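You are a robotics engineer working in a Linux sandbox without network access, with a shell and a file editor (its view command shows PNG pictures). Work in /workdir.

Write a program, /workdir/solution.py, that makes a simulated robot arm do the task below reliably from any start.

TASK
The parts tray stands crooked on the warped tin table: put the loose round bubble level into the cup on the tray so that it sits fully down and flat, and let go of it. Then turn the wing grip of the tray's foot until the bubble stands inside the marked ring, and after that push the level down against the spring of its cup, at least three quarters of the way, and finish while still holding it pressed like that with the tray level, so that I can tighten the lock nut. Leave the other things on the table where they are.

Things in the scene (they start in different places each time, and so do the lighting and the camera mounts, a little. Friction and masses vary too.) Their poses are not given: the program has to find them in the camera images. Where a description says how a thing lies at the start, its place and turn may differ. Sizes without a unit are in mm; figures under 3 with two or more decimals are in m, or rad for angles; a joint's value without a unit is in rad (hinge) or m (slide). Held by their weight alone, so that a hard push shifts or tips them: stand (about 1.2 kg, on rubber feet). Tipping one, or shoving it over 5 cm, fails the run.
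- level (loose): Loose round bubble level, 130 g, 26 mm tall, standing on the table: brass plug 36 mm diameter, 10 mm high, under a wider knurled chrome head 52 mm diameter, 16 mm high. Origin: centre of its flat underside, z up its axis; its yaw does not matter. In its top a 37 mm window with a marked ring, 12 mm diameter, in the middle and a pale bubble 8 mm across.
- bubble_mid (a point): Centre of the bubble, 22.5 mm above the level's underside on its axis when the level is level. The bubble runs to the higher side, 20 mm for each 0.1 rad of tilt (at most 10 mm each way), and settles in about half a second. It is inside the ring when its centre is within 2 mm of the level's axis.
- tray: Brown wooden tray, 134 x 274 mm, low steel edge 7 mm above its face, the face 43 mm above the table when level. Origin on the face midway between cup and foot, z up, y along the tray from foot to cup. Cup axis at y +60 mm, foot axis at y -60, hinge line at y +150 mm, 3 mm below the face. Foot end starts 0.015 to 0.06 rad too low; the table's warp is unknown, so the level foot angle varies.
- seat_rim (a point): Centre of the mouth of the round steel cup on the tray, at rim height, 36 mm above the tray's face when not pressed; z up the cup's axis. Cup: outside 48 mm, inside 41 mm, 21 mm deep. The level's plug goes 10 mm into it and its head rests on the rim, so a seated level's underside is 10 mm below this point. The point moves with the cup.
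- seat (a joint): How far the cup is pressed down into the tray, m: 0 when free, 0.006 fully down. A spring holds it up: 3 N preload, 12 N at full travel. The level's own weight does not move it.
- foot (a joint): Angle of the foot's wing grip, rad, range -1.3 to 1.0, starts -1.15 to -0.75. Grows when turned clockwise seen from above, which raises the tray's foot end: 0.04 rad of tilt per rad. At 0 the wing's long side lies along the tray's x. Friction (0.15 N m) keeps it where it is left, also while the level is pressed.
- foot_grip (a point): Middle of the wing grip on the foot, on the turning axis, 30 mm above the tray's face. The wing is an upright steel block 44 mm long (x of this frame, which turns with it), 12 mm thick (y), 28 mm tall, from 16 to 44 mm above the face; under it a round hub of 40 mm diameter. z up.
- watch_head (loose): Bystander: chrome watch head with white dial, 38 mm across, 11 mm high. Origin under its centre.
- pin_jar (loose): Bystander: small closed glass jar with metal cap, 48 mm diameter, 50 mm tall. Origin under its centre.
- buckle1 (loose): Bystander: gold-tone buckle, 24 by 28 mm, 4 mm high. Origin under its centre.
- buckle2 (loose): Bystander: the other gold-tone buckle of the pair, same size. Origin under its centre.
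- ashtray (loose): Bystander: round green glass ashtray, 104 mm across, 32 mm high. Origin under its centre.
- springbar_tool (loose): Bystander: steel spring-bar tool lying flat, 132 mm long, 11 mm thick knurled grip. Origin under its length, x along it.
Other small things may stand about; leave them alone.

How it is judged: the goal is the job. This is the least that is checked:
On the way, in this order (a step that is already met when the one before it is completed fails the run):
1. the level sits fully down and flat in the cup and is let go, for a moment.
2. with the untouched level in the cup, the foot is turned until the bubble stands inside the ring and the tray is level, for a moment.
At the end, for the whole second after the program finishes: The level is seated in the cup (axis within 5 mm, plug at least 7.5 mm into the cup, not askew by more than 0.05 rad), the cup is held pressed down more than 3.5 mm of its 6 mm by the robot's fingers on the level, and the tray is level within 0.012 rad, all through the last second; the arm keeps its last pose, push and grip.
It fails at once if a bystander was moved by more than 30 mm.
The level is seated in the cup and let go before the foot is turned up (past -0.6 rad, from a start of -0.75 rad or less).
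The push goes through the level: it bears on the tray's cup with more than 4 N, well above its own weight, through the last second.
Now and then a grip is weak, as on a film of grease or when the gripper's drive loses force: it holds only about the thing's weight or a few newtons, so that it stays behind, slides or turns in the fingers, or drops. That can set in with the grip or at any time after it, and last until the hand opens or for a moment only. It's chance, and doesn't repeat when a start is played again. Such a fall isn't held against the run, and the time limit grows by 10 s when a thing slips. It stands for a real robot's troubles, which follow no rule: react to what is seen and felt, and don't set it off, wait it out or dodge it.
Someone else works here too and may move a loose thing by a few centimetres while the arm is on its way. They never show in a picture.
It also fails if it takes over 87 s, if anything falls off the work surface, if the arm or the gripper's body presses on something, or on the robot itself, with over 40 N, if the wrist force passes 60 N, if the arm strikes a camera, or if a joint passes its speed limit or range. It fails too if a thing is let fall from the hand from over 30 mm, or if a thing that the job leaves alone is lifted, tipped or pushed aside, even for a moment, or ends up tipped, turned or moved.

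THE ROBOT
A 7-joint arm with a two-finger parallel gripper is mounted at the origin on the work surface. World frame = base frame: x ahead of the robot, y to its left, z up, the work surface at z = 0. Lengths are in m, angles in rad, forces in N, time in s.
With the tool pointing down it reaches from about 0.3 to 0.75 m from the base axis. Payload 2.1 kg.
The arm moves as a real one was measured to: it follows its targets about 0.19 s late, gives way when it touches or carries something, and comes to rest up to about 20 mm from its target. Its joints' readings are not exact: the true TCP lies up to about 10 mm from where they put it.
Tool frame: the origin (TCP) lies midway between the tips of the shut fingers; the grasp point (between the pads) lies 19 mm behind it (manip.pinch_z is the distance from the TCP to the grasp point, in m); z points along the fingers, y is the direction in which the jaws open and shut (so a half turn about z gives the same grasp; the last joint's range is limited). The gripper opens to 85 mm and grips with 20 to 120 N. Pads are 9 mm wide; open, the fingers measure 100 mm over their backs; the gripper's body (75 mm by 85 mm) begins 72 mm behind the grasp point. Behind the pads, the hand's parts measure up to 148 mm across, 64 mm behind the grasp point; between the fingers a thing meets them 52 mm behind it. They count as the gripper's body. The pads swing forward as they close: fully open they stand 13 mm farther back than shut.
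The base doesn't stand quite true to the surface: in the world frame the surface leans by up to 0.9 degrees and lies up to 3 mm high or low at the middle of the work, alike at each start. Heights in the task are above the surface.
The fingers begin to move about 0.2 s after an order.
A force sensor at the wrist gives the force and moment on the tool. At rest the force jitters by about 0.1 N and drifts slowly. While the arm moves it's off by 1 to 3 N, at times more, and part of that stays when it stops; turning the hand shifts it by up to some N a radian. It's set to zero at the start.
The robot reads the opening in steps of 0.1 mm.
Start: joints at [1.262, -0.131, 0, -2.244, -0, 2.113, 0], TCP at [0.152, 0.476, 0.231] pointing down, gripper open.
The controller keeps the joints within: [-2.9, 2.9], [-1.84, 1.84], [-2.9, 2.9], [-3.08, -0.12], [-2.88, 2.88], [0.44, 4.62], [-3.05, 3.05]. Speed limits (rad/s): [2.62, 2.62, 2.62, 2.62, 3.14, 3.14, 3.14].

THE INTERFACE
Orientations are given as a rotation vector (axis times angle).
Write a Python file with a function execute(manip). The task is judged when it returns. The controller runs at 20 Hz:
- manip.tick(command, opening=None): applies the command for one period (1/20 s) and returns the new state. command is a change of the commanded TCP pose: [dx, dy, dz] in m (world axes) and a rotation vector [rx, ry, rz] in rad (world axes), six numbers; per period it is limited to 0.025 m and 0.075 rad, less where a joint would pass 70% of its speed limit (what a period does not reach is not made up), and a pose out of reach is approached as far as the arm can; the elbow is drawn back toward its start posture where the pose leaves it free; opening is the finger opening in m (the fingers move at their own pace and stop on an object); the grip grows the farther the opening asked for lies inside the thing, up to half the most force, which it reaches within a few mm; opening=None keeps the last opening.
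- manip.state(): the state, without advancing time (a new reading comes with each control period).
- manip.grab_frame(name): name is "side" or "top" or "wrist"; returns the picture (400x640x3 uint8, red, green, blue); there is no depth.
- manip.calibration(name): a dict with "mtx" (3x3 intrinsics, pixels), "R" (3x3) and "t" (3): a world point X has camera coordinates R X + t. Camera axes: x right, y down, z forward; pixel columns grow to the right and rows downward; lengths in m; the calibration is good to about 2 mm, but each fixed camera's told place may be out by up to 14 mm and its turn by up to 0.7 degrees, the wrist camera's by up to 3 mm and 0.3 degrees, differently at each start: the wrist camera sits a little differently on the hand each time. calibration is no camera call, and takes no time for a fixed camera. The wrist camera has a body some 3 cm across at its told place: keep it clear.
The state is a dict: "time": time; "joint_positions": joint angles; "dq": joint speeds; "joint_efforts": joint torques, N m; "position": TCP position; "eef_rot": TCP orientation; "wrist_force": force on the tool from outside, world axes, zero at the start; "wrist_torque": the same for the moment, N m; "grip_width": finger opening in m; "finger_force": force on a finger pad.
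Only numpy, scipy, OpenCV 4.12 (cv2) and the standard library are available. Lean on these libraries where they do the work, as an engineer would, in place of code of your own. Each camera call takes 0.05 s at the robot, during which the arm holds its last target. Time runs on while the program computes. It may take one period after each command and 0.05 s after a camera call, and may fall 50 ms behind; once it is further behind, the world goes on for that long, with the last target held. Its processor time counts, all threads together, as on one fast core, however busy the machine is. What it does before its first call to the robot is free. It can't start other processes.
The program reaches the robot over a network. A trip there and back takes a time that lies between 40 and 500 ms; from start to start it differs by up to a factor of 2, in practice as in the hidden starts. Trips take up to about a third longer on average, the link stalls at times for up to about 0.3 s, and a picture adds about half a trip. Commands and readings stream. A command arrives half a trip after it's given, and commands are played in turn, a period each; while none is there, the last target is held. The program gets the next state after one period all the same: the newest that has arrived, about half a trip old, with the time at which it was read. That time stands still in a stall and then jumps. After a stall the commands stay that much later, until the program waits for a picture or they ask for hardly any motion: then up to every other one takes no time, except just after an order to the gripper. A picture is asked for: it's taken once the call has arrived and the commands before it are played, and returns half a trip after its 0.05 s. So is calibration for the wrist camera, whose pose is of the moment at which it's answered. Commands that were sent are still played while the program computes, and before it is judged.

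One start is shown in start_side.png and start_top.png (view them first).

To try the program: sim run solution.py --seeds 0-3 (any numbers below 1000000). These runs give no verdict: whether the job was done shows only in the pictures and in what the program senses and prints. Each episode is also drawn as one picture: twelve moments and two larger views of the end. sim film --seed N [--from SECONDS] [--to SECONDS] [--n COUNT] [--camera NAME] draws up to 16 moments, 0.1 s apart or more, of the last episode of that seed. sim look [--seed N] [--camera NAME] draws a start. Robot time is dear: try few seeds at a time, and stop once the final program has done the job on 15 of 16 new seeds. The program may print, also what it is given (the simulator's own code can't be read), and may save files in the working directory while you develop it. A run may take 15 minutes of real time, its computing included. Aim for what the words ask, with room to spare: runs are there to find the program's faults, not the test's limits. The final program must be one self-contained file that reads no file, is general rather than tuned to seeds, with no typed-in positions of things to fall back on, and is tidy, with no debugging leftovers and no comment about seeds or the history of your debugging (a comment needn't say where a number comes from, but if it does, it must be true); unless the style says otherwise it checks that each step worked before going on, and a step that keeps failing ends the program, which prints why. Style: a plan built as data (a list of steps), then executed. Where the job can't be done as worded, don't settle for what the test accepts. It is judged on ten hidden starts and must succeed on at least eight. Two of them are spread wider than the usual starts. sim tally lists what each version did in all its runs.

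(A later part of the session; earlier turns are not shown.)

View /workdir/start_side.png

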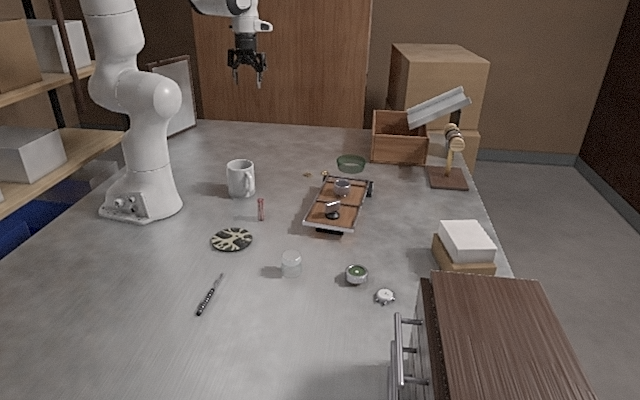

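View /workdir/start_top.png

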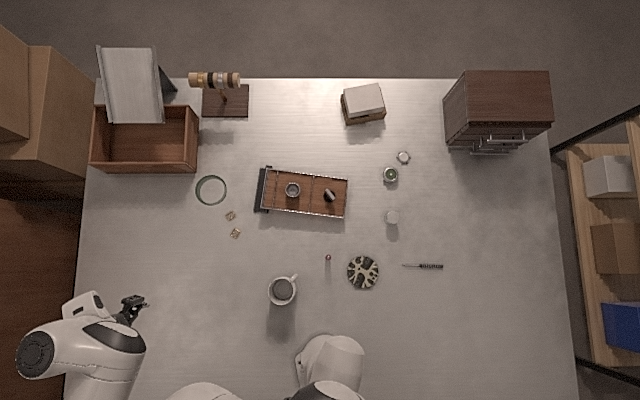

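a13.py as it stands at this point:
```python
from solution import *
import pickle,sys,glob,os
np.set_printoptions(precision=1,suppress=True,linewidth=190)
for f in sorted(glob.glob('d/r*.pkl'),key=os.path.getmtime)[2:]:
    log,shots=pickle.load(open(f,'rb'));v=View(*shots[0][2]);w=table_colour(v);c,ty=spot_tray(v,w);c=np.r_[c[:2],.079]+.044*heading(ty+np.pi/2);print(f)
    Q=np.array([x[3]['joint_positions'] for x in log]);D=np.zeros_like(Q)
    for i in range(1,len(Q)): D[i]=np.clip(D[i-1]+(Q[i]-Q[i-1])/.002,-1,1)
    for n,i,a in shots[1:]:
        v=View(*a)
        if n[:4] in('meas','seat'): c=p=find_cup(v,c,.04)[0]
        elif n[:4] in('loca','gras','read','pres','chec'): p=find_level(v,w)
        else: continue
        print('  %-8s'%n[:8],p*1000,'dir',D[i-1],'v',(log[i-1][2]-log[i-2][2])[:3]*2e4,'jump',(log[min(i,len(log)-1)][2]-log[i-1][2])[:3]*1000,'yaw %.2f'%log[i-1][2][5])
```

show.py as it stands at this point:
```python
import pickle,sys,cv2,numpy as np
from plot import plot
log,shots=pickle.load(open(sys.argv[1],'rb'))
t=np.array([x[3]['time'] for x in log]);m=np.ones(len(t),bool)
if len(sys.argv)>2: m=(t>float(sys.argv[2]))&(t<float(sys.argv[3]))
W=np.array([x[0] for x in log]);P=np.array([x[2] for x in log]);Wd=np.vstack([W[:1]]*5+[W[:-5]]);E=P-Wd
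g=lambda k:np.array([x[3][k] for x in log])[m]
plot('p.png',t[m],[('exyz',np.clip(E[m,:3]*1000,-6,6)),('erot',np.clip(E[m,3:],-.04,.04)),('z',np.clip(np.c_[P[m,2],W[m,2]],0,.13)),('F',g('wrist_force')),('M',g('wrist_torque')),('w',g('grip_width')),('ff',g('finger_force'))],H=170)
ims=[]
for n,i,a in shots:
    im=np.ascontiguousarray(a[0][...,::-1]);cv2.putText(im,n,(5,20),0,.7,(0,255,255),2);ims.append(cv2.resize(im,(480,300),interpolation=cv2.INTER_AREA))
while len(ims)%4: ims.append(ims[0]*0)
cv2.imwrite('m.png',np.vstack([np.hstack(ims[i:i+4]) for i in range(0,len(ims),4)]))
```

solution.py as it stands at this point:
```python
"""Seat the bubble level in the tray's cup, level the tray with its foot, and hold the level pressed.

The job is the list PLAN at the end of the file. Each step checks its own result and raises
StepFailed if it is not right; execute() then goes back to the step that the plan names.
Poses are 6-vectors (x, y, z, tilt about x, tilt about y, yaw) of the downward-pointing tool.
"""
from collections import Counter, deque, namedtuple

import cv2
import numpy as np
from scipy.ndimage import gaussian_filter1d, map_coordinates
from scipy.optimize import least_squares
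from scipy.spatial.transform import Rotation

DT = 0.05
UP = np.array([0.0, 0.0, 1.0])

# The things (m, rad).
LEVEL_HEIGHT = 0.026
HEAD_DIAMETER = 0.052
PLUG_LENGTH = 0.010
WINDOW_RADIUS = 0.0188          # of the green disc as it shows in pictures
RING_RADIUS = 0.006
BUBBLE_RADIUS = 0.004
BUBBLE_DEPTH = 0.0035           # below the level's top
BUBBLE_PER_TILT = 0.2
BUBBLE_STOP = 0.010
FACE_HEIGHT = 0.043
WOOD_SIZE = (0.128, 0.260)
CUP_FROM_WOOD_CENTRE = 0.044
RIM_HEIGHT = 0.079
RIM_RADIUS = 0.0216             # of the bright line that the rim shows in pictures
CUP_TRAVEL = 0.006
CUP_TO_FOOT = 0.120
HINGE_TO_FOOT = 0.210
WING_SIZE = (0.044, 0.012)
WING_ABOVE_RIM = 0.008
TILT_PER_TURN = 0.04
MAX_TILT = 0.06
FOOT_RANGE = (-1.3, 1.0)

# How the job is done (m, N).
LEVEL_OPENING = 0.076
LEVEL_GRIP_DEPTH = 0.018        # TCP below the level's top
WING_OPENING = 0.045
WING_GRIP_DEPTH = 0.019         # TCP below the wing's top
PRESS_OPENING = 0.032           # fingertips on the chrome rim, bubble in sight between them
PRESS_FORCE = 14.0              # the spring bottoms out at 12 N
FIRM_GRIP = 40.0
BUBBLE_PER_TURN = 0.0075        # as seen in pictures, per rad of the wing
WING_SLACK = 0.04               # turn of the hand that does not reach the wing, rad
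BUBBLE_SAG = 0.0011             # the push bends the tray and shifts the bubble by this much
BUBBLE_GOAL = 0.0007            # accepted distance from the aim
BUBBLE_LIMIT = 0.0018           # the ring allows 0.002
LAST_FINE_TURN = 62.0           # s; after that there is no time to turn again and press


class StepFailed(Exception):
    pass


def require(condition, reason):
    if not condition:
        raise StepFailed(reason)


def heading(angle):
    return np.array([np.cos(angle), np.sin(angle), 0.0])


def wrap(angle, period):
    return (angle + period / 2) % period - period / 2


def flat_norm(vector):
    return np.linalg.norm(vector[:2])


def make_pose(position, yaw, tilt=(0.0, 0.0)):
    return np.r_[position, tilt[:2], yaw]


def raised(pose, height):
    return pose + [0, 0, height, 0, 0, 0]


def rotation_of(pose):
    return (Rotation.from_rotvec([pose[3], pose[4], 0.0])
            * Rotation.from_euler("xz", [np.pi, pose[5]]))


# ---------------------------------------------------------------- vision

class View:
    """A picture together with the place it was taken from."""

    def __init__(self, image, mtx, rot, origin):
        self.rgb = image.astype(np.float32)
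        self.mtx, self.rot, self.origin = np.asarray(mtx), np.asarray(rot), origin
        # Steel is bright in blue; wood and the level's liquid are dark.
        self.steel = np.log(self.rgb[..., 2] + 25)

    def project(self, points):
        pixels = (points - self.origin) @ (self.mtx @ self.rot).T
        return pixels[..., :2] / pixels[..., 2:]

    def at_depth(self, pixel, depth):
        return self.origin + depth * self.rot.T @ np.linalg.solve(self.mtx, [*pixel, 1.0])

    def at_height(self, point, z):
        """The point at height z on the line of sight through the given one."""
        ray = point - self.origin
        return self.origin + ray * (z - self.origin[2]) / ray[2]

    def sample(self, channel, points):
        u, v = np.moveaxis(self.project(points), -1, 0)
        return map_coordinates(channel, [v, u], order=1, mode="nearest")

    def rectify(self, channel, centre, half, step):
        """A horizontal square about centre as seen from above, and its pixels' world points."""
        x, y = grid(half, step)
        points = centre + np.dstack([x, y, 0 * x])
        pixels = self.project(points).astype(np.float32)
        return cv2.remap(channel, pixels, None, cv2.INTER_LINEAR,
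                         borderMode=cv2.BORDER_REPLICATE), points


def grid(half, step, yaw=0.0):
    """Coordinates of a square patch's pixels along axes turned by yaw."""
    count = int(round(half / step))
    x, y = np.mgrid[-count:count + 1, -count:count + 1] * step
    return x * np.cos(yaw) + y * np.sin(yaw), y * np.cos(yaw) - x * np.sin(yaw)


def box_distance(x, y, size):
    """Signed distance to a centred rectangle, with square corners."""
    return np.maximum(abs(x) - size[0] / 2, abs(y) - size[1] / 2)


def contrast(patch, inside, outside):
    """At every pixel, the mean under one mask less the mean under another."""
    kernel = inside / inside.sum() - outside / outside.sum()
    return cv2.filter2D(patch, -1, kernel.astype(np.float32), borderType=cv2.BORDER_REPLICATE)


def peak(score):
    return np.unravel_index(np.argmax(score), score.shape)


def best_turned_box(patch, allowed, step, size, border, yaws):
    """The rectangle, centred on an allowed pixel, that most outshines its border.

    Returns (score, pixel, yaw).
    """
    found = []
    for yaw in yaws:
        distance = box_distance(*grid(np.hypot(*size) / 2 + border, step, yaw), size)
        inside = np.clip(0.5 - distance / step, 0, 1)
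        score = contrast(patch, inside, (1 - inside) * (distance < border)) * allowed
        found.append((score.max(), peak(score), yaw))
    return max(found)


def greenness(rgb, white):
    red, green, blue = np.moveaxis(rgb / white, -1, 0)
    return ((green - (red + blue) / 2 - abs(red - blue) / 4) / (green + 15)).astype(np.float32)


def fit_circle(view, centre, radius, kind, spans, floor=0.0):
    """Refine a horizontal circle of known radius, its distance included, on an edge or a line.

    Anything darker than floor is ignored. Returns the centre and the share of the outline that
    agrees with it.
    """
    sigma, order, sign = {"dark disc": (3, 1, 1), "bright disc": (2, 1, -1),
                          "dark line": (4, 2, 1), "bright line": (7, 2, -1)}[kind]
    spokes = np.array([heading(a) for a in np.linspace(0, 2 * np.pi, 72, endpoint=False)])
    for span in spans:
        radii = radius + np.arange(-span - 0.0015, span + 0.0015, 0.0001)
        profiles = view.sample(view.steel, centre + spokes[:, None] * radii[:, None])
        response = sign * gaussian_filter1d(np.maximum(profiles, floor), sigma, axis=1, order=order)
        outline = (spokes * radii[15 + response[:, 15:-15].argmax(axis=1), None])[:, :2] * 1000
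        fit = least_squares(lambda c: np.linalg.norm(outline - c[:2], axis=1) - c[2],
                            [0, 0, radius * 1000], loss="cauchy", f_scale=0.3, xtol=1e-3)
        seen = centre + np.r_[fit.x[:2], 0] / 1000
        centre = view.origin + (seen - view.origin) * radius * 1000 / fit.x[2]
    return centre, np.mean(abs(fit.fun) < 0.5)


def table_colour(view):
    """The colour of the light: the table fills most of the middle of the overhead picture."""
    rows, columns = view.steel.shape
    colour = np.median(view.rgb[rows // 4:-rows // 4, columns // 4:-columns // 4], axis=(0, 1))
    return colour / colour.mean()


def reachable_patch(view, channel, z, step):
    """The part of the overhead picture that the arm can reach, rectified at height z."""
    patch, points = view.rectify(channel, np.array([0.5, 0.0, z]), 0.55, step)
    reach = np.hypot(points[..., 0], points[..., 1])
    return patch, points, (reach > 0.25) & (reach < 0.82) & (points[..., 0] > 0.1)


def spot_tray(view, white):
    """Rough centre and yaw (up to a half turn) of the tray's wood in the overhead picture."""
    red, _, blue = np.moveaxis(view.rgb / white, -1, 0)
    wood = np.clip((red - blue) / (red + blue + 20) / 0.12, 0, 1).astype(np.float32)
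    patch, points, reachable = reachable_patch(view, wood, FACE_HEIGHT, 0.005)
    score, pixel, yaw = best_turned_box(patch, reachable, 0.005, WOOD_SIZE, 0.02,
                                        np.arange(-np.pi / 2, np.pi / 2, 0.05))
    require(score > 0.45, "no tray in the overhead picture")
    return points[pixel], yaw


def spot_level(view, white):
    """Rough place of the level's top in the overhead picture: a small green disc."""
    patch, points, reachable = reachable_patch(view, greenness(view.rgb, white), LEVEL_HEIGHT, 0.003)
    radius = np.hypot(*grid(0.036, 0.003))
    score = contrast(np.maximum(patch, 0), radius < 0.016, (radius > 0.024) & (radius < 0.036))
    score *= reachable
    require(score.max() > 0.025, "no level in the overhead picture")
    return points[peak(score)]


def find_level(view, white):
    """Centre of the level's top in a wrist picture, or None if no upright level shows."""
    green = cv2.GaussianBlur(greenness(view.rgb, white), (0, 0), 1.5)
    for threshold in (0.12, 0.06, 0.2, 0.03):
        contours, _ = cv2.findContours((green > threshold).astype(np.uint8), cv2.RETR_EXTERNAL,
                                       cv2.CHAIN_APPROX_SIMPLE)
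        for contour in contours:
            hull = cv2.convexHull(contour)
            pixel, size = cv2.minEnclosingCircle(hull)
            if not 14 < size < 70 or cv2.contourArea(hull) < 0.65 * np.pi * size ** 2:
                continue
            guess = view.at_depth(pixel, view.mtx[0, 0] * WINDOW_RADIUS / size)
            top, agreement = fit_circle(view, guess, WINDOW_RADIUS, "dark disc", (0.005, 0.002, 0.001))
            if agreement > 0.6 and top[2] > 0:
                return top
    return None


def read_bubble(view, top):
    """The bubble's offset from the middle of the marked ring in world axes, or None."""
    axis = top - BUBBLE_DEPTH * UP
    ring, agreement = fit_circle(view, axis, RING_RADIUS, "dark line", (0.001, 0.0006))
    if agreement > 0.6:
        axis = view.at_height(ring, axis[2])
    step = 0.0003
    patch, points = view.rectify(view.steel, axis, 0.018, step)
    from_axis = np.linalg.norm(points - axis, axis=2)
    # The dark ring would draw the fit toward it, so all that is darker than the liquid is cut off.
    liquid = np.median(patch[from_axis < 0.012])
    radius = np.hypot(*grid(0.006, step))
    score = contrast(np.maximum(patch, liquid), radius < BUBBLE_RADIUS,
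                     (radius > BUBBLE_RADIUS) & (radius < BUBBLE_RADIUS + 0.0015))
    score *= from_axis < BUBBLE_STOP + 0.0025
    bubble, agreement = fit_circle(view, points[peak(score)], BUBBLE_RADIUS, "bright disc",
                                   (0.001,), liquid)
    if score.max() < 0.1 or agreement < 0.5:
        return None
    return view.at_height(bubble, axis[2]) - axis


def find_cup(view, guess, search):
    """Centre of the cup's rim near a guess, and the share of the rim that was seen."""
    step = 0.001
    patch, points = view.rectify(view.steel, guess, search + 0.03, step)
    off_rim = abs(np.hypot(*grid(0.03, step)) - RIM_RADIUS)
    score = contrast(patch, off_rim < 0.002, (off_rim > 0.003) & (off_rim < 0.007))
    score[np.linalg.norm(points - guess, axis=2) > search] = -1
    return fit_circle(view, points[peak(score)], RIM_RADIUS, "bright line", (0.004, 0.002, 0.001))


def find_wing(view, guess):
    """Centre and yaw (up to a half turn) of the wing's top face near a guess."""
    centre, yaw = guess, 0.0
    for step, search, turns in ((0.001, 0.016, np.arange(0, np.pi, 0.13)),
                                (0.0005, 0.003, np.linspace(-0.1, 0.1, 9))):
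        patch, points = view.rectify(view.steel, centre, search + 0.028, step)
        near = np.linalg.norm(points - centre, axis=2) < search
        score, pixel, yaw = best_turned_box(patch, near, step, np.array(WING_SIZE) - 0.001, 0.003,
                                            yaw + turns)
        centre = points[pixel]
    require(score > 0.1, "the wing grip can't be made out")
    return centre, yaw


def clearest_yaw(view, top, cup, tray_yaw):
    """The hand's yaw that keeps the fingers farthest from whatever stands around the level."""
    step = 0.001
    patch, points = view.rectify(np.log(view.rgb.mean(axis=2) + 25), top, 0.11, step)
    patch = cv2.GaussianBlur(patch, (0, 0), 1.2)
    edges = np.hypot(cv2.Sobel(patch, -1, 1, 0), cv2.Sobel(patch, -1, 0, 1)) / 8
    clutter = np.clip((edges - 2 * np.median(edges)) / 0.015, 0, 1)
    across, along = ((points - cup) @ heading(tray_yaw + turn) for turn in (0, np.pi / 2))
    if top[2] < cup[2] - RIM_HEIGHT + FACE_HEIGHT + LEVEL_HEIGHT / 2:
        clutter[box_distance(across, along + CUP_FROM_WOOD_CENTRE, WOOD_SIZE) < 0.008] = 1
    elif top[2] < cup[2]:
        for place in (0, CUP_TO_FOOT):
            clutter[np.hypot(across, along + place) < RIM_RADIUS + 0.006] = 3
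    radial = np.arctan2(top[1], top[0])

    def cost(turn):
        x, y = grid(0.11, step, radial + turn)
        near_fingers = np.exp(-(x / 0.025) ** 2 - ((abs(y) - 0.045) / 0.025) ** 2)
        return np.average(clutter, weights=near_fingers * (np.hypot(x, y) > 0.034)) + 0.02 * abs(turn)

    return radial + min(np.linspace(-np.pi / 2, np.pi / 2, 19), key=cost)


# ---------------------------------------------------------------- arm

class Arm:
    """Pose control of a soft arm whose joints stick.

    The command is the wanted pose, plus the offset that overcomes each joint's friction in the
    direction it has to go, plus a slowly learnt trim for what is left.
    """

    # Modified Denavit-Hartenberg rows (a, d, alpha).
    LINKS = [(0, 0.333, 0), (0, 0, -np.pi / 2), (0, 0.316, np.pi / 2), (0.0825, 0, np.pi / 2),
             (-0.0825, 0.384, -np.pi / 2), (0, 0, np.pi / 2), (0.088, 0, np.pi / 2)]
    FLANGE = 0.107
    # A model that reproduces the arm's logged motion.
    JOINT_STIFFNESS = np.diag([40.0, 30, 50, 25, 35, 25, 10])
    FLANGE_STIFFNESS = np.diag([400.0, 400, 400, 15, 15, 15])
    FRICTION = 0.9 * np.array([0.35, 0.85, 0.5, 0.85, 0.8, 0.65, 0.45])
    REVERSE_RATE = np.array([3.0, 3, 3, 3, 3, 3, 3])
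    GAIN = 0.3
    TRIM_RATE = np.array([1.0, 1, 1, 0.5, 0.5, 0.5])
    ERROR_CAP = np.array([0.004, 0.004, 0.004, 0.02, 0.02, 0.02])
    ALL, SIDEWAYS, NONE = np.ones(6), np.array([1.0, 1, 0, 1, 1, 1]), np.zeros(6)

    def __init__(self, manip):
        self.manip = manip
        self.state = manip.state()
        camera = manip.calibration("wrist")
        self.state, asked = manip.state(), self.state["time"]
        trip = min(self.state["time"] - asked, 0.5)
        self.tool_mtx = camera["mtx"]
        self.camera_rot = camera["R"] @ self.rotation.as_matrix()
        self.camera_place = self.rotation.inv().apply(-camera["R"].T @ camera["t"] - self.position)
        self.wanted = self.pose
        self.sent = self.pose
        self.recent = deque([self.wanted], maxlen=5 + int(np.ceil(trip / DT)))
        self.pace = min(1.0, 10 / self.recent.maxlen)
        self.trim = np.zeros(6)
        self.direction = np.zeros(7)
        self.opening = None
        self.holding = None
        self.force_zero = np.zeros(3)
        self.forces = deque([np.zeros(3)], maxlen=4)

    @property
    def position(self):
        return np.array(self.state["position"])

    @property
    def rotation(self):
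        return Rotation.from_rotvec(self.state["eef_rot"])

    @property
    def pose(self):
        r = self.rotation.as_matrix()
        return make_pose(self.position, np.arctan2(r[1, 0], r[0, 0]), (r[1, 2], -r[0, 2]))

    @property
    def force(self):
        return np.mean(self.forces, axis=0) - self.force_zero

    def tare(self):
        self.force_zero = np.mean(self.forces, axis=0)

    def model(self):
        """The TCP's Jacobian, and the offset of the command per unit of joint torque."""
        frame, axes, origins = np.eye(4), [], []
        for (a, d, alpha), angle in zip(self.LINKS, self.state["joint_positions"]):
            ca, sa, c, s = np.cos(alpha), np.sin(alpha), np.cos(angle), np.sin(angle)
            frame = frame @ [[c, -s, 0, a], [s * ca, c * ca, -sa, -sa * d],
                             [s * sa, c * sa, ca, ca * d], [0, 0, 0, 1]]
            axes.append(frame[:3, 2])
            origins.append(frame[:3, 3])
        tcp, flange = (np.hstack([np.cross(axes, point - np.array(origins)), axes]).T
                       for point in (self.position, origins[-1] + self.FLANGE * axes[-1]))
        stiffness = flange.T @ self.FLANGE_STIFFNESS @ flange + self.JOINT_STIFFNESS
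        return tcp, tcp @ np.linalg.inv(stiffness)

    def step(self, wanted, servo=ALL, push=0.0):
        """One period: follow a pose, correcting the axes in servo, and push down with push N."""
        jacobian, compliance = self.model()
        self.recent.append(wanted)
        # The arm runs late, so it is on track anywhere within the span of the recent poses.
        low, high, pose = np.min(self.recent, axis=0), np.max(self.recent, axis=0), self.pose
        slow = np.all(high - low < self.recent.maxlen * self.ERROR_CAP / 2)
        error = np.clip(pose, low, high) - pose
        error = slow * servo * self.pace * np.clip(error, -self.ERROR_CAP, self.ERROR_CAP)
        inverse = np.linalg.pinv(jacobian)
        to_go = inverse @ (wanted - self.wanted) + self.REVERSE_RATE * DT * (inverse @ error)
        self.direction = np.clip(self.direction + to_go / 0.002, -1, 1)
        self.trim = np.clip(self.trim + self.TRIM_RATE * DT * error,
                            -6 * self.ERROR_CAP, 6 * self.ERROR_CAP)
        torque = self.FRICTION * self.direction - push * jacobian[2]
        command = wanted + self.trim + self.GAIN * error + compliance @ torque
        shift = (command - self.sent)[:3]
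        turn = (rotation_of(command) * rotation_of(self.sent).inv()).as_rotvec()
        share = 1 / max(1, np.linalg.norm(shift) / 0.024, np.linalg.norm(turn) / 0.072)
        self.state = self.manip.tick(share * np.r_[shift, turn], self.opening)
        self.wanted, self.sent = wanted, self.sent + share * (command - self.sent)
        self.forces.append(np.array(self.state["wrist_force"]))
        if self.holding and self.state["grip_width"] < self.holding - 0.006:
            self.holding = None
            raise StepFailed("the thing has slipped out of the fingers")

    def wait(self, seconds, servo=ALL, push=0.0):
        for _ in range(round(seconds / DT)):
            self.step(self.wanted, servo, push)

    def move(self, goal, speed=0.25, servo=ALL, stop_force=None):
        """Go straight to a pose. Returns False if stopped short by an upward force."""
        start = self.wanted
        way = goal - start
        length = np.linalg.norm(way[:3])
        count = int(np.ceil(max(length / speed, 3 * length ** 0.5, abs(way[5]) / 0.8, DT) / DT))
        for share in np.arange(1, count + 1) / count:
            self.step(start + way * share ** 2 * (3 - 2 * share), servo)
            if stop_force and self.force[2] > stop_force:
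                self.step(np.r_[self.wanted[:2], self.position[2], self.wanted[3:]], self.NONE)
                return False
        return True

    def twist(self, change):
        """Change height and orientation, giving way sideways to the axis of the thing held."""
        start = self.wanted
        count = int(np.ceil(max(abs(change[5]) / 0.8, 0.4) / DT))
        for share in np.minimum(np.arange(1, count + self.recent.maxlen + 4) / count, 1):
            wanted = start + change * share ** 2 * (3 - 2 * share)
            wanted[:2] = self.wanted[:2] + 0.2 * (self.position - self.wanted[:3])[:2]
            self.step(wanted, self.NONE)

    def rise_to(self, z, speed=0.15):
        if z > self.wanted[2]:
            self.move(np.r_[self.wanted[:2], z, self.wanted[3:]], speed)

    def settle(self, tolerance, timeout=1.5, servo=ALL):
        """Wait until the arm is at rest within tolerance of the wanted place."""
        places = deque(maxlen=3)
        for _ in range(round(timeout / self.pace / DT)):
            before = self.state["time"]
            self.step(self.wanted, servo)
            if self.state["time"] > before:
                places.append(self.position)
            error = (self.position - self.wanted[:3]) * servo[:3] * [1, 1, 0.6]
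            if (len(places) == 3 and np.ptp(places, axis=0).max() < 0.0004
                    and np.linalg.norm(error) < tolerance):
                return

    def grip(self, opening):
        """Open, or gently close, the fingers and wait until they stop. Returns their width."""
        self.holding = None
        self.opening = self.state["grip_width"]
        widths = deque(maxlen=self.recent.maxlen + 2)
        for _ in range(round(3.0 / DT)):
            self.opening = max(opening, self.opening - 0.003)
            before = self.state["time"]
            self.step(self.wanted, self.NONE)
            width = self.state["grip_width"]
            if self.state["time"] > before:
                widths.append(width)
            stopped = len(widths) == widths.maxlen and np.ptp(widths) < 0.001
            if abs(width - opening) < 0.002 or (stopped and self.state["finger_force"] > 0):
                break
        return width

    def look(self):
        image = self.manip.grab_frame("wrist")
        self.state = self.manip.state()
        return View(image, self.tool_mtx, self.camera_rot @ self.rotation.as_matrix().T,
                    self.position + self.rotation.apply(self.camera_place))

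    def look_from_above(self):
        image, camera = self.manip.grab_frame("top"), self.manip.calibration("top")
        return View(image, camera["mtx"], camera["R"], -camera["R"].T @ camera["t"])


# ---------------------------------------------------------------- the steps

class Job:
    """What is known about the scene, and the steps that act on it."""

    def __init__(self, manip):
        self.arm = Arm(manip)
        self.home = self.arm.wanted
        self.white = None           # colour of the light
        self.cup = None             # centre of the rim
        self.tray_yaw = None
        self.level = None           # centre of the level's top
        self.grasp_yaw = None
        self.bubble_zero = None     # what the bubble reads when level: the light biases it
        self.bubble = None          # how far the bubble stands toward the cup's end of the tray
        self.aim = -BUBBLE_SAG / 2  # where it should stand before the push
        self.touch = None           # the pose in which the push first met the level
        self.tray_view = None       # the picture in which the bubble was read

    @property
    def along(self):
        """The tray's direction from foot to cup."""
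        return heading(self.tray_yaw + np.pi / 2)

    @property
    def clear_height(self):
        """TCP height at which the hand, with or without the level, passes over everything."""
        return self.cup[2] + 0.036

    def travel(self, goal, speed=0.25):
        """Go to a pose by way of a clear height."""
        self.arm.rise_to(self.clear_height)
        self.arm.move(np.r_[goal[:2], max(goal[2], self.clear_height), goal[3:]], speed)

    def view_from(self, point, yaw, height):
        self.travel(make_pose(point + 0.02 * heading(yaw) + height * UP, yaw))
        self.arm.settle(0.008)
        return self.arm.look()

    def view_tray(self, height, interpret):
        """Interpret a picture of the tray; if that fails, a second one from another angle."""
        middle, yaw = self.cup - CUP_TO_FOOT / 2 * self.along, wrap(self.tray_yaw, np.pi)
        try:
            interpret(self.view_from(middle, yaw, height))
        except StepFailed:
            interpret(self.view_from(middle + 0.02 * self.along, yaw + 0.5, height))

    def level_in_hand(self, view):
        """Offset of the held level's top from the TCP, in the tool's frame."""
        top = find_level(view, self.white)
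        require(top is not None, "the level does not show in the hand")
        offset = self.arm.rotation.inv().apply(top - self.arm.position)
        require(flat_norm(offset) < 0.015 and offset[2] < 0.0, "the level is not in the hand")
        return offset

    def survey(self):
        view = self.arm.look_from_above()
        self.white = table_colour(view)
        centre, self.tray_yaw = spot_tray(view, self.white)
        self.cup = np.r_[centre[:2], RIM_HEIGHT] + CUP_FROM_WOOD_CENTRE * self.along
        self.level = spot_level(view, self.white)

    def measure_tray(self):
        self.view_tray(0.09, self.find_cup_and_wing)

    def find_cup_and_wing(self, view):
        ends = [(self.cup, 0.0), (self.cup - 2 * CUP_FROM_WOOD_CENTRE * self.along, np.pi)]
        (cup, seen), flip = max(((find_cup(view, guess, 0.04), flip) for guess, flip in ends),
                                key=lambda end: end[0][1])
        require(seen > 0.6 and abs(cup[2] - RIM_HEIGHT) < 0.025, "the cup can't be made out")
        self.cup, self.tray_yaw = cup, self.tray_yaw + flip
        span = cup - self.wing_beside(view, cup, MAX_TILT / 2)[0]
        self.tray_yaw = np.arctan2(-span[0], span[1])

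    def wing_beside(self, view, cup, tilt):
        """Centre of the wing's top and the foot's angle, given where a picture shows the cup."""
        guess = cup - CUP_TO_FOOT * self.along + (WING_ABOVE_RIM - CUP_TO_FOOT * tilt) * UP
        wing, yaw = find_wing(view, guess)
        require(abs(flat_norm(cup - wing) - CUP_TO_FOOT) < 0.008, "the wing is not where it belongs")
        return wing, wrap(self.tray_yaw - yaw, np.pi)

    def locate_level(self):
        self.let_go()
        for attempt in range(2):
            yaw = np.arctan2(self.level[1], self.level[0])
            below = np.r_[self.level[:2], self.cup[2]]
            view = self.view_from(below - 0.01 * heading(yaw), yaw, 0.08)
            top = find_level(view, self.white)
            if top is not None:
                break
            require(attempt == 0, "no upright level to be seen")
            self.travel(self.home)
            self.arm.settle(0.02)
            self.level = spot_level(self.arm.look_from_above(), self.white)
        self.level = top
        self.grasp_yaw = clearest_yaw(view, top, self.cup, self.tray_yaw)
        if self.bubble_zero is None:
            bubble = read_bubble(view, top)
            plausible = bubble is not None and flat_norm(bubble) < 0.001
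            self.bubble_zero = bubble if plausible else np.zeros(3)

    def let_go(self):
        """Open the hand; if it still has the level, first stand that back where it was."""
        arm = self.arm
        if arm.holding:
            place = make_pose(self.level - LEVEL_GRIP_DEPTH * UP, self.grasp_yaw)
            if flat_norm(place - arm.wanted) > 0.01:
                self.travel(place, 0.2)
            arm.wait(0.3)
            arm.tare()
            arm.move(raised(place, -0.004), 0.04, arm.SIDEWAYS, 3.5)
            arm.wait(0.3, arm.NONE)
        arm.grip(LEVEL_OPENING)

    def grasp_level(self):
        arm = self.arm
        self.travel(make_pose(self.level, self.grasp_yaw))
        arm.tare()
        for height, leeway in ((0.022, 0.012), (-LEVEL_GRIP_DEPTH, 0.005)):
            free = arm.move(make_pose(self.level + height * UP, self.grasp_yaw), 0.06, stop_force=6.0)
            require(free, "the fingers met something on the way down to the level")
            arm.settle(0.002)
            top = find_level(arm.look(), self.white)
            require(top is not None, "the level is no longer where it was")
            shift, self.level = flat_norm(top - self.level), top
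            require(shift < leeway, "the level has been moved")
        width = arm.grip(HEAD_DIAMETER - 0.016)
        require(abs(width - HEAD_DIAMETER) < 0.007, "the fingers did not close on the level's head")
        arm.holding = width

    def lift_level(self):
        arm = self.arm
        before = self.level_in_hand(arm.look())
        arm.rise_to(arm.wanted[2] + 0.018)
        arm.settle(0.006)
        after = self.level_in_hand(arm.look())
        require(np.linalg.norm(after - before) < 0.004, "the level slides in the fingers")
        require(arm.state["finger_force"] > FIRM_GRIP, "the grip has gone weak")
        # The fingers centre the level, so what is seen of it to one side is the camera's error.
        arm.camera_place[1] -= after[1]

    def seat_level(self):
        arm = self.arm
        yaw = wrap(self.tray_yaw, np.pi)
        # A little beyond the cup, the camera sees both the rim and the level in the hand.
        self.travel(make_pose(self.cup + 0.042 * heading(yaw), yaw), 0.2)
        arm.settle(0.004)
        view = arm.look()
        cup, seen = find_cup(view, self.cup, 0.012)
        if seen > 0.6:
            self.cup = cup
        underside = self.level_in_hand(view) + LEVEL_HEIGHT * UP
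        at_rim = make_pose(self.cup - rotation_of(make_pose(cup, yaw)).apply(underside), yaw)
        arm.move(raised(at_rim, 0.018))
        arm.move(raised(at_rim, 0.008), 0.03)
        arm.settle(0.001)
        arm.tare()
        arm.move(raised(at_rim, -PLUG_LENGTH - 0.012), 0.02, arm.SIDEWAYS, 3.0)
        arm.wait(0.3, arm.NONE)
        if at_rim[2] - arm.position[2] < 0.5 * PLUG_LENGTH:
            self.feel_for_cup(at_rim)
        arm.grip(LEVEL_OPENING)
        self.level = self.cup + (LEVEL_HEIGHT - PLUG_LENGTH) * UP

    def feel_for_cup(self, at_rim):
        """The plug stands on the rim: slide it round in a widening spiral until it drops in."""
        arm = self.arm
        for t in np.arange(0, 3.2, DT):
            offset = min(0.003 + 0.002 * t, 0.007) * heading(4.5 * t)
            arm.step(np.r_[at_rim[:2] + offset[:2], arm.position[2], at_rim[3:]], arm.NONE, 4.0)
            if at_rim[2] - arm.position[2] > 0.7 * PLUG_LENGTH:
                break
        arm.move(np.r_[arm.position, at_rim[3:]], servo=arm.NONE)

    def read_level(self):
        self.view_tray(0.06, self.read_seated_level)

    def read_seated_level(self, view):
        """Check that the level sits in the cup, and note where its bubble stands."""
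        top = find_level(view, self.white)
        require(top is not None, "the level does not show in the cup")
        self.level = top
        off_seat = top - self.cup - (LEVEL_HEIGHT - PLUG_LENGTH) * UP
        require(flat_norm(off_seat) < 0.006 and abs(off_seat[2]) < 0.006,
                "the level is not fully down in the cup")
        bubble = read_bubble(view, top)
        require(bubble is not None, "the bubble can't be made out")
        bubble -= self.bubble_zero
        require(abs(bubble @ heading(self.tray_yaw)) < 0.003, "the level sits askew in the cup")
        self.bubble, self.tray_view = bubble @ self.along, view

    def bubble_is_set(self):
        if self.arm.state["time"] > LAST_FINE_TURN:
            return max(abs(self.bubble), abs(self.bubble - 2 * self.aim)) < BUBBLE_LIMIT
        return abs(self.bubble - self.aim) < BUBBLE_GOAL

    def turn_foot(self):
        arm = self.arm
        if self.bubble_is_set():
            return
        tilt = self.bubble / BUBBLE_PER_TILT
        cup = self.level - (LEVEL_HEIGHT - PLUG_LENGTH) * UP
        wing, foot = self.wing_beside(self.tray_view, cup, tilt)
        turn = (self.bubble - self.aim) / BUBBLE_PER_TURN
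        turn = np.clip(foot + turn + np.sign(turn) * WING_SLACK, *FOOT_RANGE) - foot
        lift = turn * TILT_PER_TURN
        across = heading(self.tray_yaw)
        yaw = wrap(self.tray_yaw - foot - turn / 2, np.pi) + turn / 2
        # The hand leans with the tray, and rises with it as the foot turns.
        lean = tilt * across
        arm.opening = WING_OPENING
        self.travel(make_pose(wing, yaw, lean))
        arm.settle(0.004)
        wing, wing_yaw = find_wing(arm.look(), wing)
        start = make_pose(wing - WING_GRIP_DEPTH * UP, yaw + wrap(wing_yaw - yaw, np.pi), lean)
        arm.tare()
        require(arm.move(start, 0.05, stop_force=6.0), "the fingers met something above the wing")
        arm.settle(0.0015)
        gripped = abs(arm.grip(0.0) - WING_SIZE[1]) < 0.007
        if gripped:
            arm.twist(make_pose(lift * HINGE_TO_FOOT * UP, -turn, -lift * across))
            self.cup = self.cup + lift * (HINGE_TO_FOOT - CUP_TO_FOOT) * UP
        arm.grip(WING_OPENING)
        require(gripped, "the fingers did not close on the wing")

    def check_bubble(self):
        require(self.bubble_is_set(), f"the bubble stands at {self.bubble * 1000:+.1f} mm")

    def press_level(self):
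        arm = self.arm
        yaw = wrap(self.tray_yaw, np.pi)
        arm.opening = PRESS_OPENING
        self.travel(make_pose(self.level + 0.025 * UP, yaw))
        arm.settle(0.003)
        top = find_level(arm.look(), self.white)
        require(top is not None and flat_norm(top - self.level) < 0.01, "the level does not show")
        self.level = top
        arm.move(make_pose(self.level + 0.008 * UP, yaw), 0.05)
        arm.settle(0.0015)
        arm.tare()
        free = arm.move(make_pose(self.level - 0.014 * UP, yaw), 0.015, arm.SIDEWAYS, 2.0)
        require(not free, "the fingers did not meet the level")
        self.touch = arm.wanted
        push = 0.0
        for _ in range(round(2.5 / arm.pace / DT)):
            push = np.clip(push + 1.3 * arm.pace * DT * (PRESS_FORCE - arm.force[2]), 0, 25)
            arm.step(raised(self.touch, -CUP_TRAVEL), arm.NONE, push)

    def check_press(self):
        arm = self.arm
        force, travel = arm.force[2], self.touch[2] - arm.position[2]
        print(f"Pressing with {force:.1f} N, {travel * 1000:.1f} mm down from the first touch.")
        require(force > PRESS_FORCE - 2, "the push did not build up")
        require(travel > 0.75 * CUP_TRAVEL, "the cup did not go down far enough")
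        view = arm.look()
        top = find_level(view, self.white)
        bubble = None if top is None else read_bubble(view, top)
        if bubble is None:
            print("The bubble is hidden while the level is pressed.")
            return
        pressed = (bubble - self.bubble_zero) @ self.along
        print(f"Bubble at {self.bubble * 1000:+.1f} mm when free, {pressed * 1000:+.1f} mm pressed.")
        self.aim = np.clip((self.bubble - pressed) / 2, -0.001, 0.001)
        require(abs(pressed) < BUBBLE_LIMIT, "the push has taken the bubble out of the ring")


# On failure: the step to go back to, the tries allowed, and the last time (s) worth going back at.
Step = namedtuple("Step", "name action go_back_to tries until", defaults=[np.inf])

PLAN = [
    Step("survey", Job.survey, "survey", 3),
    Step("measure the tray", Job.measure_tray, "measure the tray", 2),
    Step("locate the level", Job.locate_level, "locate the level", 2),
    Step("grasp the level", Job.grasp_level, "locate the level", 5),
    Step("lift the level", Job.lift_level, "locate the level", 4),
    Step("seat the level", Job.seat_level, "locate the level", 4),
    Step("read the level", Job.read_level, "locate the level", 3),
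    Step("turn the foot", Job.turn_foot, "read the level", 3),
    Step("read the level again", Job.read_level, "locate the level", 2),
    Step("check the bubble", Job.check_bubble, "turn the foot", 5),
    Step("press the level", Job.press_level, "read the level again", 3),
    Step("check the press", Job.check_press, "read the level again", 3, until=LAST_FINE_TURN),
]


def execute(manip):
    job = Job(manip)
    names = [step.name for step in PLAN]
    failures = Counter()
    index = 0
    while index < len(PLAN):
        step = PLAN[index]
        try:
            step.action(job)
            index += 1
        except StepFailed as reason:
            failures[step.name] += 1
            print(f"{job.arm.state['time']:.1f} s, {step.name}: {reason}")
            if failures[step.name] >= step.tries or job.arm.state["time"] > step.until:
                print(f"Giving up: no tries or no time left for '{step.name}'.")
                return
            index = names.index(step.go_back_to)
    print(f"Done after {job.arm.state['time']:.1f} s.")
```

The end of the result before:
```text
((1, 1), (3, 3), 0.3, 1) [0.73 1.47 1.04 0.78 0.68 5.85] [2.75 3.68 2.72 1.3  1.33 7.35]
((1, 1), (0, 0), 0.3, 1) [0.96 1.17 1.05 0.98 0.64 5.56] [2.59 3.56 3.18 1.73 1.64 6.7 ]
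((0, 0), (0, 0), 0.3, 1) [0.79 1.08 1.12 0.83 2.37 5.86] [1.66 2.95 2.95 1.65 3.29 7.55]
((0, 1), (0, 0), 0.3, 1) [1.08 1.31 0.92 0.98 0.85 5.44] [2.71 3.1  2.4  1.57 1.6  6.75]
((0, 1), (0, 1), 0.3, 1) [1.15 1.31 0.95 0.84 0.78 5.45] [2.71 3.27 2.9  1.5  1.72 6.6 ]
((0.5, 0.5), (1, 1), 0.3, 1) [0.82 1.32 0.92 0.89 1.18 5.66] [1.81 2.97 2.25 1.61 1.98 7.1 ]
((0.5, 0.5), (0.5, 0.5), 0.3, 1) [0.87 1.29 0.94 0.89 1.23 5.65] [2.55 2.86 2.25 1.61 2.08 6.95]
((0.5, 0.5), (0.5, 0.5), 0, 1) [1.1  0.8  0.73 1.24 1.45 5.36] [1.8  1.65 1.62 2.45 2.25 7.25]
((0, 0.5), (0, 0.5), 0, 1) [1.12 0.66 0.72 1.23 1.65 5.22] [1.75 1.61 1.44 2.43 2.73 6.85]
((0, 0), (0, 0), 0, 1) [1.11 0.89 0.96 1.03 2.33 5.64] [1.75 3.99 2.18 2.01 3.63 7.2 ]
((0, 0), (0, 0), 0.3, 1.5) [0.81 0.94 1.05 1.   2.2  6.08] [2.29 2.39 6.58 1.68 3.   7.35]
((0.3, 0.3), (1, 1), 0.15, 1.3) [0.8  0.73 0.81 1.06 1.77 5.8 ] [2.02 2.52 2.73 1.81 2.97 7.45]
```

```bash
cd /workdir; python3 - <<'E'
s=open('solution.py').read()
def R(a,b):
    global s
    assert s.count(a)==1,(s.count(a),a); s=s.replace(a,b)
R('''    FRICTION = 0.9 * np.array([0.35, 0.85, 0.5, 0.85, 0.8, 0.65, 0.45])
    REVERSE_RATE = np.array([3.0, 3, 3, 3, 3, 3, 3])
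    GAIN = 0.3
''','''    # The drifting elbow keeps the odd joints sliding, so they get less help, and turn it slowly.
    FRICTION = np.array([0.15, 0.77, 0.2, 0.77, 0.68, 0.58, 0.4])
    REVERSE_RATE = np.array([0.3, 3, 0.3, 3, 0.7, 3, 0.7])
    GAIN = 0.2
''')
R('''        self.recent.append(wanted)
        # The arm runs late, so it is on track anywhere within the span of the recent poses.
        low, high, pose = np.min(self.recent, axis=0), np.max(self.recent, axis=0), self.pose
''','''        # The arm runs late, so it is on track anywhere within the span of the recent poses.
        recent, pose = [*self.recent, wanted], self.pose
        low, high = np.min(recent, axis=0), np.max(recent, axis=0)
''')
R('''        command = wanted + self.trim + self.GAIN * error + compliance @ torque
''','''        self.wanted = wanted
        self.send(wanted + self.trim + self.GAIN * error + compliance @ torque)

    def send(self, command):
''')
R('''        self.wanted, self.sent = wanted, self.sent + share * (command - self.sent)
''','''        self.sent = self.sent + share * (command - self.sent)
        self.recent.append(self.wanted)
''')
R("maxlen=5 + int(np.ceil(trip / DT))","maxlen=4 + int(np.ceil(trip / DT))")
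R("self.pace = min(1.0, 10 / self.recent.maxlen)","self.pace = min(1.0, 8 / self.recent.maxlen)")
R('''    def look(self):
''','''    def come_to_rest(self):
        """Hold the command as it is until the arm stands still."""
        places = deque([self.position], maxlen=4)
        for count in range(round(1.5 / DT)):
            before = self.state["time"]
            self.send(self.sent)
            if self.state["time"] > before:
                places.append(self.position)
                if count + 1 >= self.recent.maxlen and np.ptp(places, axis=0).max() < 0.0005:
                    return

    def look(self):
        self.come_to_rest()
''')
R('''        self.arm.settle(0.008)
''','')
R('''        arm.settle(0.006)
        after''','''        after''')
R('''        arm.settle(0.004)
        view = arm.look()''','''        view = arm.look()''')
R('''        arm.settle(0.004)
        wing, wing_yaw''','''        wing, wing_yaw''')
R('''        arm.settle(0.003)
        top =''','''        top =''')
R('''            self.arm.settle(0.02)
''','''            self.arm.come_to_rest()
''')
R('''            arm.settle(0.002)
''','''            if height < 0:
                arm.settle(0.002)
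''')
R('''    def settle(self, tolerance, timeout=1.5, servo=ALL):
        """Wait until the arm is at rest within tolerance of the wanted place."""
        places = deque(maxlen=3)
        for _ in range(round(timeout / self.pace / DT)):
            before = self.state["time"]
            self.step(self.wanted, servo)
            if self.state["time"] > before:
                places.append(self.position)
            error = (self.position - self.wanted[:3]) * servo[:3] * [1, 1, 0.6]
            if (len(places) == 3 and np.ptp(places, axis=0).max() < 0.0004
                    and np.linalg.norm(error) < tolerance):
                return
''','''    def settle(self, tolerance):
        """Give the arm some time to get within tolerance of the wanted place and stay there."""
        errors = deque([np.inf], maxlen=4)
        for _ in range(round(1.5 / self.pace / DT)):
            self.step(self.wanted)
            errors.append(np.linalg.norm((self.position - self.wanted[:3]) * [1, 1, 0.5]))
            if max(errors) < tolerance:
                return
''')
R("arm.settle(0.001)","arm.settle(0.0012)")
open('solution.py','w').write(s)
w=open('wrap.txt').read()
a=w.index("    so=Arm.step");b=w.index("    vo=View")
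w=w[:a]+"""    so=Arm.send
    def st(self,c):
        try: so(self,c)
        finally: log.append((self.wanted,self.sent,self.pose,self.state,0,cur[0]))
    Arm.send=st
"""+w[b:]
open('wrap.txt','w').write(w)
E
cat solution.py wrap.txt > dev.py; sim run dev.py --seeds 16-17 | cut -c1-175; python3 a13.py | tail -22;  python3 show.py $(ls -t d/r*.pkl|head -1)
```

View /workdir/p.png

```text
seed 16: ran (44.04 s, 0.23 s of it while the program computed)
  peaks (forces smoothed over 0.04 s; joint_speed as a share of its limit): {'wrist_N': 14.17, 'joint_speed': 0.4}; upsets: ['level was moved 20 mm at 2.8 s']
  printed:
        4.2 measure the tray   cup [631.9  -0.9  87.6] lev [ 470. -192.   26.] tcp [635.4 -65.  162.8] b None F [-3.3  2.1  0.1]
        6.8 locate the level   cup [631.9  -0.9  87.6] lev [ 503.3 -192.4   39.1] tcp [ 479.6 -195.9  164.5] b None F [-3.5  3.2 -0.2]
       12.9 grasp the level    cup [631.9  -0.9  87.6] lev [ 504.  -186.6   37.4] tcp [ 505.4 -187.8   18.6] b None F [ 0.6 -0.2 -1.7]
      depth 11.1 True lat [-1.1 -0.4] W 5
       23.4 seat the level     cup [634.1   1.4  86. ] lev [634.1   1.4 102. ] tcp [633.2   0.3  78.8] b None F [ 0.1 -0.3  1.5]
       25.5 read the level     cup [634.1   1.4  86. ] lev [632.6  -2.1 102. ] tcp [645.6 -60.3 151.7] b 10.3 F [-0.  -0.1  1.8]
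       33.0 turn the foot      cup [634.1   1.4  91.3] lev [632.6  -2.1 102. ] tcp [ 617.8 -109.7   81.6] b 10.3 F [-2.6  3.1  0.3]
       35.3 read the level again cup [634.1   1.4  91.3] lev [634.1   1.5 105.1] tcp [648.  -56.6 153.6] b -0.9 F [-2.4  2.2 -0.1]
       42.4 press the level    cup [634.1   1.4  91.3] lev [632.9   2.8 107.5] tcp [633.8   2.1  97.2] b -0.9 F [ 0.2  0.4 14.1]
    Pressing with 14.1 N, 5.7 mm down from the first touch.
    Bubble at -0.9 mm when free, +1.7 mm pressed.
    Done after 42.7 s.
       d/r8c38d584.pkl
seed 17: ran (42.7 s, 0.28 s of it while the program computed)
  peaks (forces smoothed over 0.04 s; joint_speed as a share of its limit): {'wrist_N': 13.84, 'joint_speed': 0.43}
  printed:
        3.5 measure the tray   cup [578.8 127.2  86.8] lev [ 458. -264.   26.] tcp [578.8  84.  164.3] b None F [ 2.2 -1.2  0.2]
        6.8 locate the level   cup [578.8 127.2  86.8] lev [ 473.8 -283.1   34. ] tcp [ 466.5 -268.8  164.1] b None F [ 2.3 -1.6  0.2]
       12.6 grasp the level    cup [578.8 127.2  86.8] lev [ 473.8 -280.6   36.5] tcp [ 474.2 -281.9   17.8] b None F [-0.7  0.3  0.1]
      depth 10.9 False lat [-0.   0.3] W 5
       22.7 seat the level     cup [579.5 129.4  85.7] lev [579.5 129.4 101.7] tcp [582.3 128.1  82.5] b None F [-0.1  0.2  1.9]
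       24.7 read the level     cup [579.5 129.4  85.7] lev [580.3 126.7 100.7] tcp [595.7  67.5 147.6] b 9.2 F [ 0.2 -0.4  1.6]
       32.8 turn the foot      cup [579.5 129.4  90.6] lev [580.3 126.7 100.7] tcp [563.7  14.8  79.2] b 9.2 F [ 1.5 -2.1  0.1]
       35.1 read the level again cup [579.5 129.4  90.6] lev [581.9 130.5 103.6] tcp [593.4  66.8 152.1] b -0.5 F [ 1.2 -1.5  0.2]
       41.0 press the level    cup [579.5 129.4  90.6] lev [580.9 131.8 105.2] tcp [580.6 131.4  95.8] b -0.5 F [-0.2  0.2 14.1]
    Pressing with 14.1 N, 5.6 mm down from the first touch.
    Bubble at -0.5 mm when free, +0.9 mm pressed.
    Done after 41.4 s.
       d/r53f69138.pkl
seed 16 drawn, picture: /workdir/pics/film_12_16.png
seed 17 drawn, picture: /workdir/pics/film_12_17.png
2 run
  press th [658.8 100.6 104.4] dir [ 1.   1.  -0.9 -1.  -1.   1.   1. ] v [ 1.1  0.3 -0.1] jump [ 0.2 -0.2  0. ] yaw -0.09
  check th [658.4 100.8  97.5] dir [ 1.   1.  -1.  -0.9 -1.   1.   1. ] v [-0.   0.1 -0. ] jump [0. 0. 0.] yaw -0.10
d/r53f69138.pkl
  measure  [578.8 127.2  86.8] dir [-1.  1.  1.  1.  1. -1.  1.] v [ 0.7  1.5 -1.9] jump [ 0.1  0.4 -0.3] yaw -0.12
  locate t [ 473.8 -283.1   34. ] dir [-1.  1.  1.  1.  1.  1. -1.] v [ 0.5 -0.5 -0.3] jump [ 0.  -0.2 -0.1] yaw -0.52
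  grasp th [ 473.9 -281.    36.2] dir [-1.  1.  1. -1.  1.  1. -1.] v [ 1.3  0.6 -0.5] jump [ 0.3  0.2 -0.1] yaw -0.37
  grasp th [ 473.8 -280.6   36.5] dir [-1.  -0.2  1.   1.  -1.  -1.  -1. ] v [0.1 0.  1.6] jump [0.  0.  0.1] yaw -0.36
  seat the [579.5 129.4  85.7] dir [ 1.  1. -1.  1. -1. -1.  1.] v [ 0.8 -1.4 -0.9] jump [ 0.3 -0.7 -0.2] yaw -0.11
  read the [580.3 126.7 100.7] dir [-1. -1. -1.  1.  1. -1. -1.] v [-1.9 -0.2 -0.6] jump [-0.1 -0.  -0. ] yaw -0.11
  read the [581.9 130.5 103.6] dir [-1.  1.  1.  1. -1. -1. -1.] v [-0.2 -0.1 -1.2] jump [0.1 0.  0.1] yaw -0.11
  press th [580.9 131.8 105.2] dir [ 1.  1.  1. -1. -1.  1.  1.] v [0.6 0.2 0.2] jump [0.1 0.  0. ] yaw -0.10
  check th [580.4 132.   98.7] dir [ 1.  1. -1. -1. -1.  1.  1.] v [-0. -0. -0.] jump [0. 0. 0.] yaw -0.11
d/r8c38d584.pkl
  measure  [631.9  -0.9  87.6] dir [-1.   1.   1.   1.  -0.3 -1.  -1. ] v [ 2.   0.9 -3.1] jump [ 0.3 -0.1 -0.5] yaw -0.10
  locate t [ 503.3 -192.4   39.1] dir [-1. -1.  1. -1. -1.  1.  1.] v [ 0.  -0.4  0. ] jump [-0.1 -0.3 -0. ] yaw -0.38
  grasp th [ 504.  -187.9   37.1] dir [-1.  1.  1. -1.  1.  1.  1.] v [ 1.2  0.  -0.1] jump [ 0.2  0.1 -0. ] yaw -1.76
  grasp th [ 504.  -186.6   37.4] dir [-1.   1.   1.   1.   1.   0.7  1. ] v [-0.2  1.4 -0.4] jump [ 0.   0.2 -0. ] yaw -1.75
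  seat the [634.1   1.4  86. ] dir [ 1.   1.  -1.   1.   0.2 -1.  -1. ] v [ 0.4 -1.6 -0.7] jump [ 0.1 -0.1 -0.1] yaw -0.13
  read the [632.6  -2.1 102. ] dir [-1.  -0.5 -1.   1.   1.  -1.  -1. ] v [-0.6  0.  -4.4] jump [-0.2  0.  -1.1] yaw -0.13
  read the [634.1   1.5 105.1] dir [-1.  1.  1.  1. -1. -1. -1.] v [ 0.6 -0.1  0.8] jump [ 0.1 -0.   0.1] yaw -0.13
  press th [632.9   2.8 107.5] dir [ 1. -1.  1. -1. -1.  1.  1.] v [-0.4  0.   0.8] jump [-0.1  0.  -0.1] yaw -0.12
  check th [633.5   3.1  99.4] dir [ 1.   1.  -1.  -0.9 -1.   1.   1. ] v [-0.  -0.1 -0. ] jump [0. 0. 0.] yaw -0.12
```

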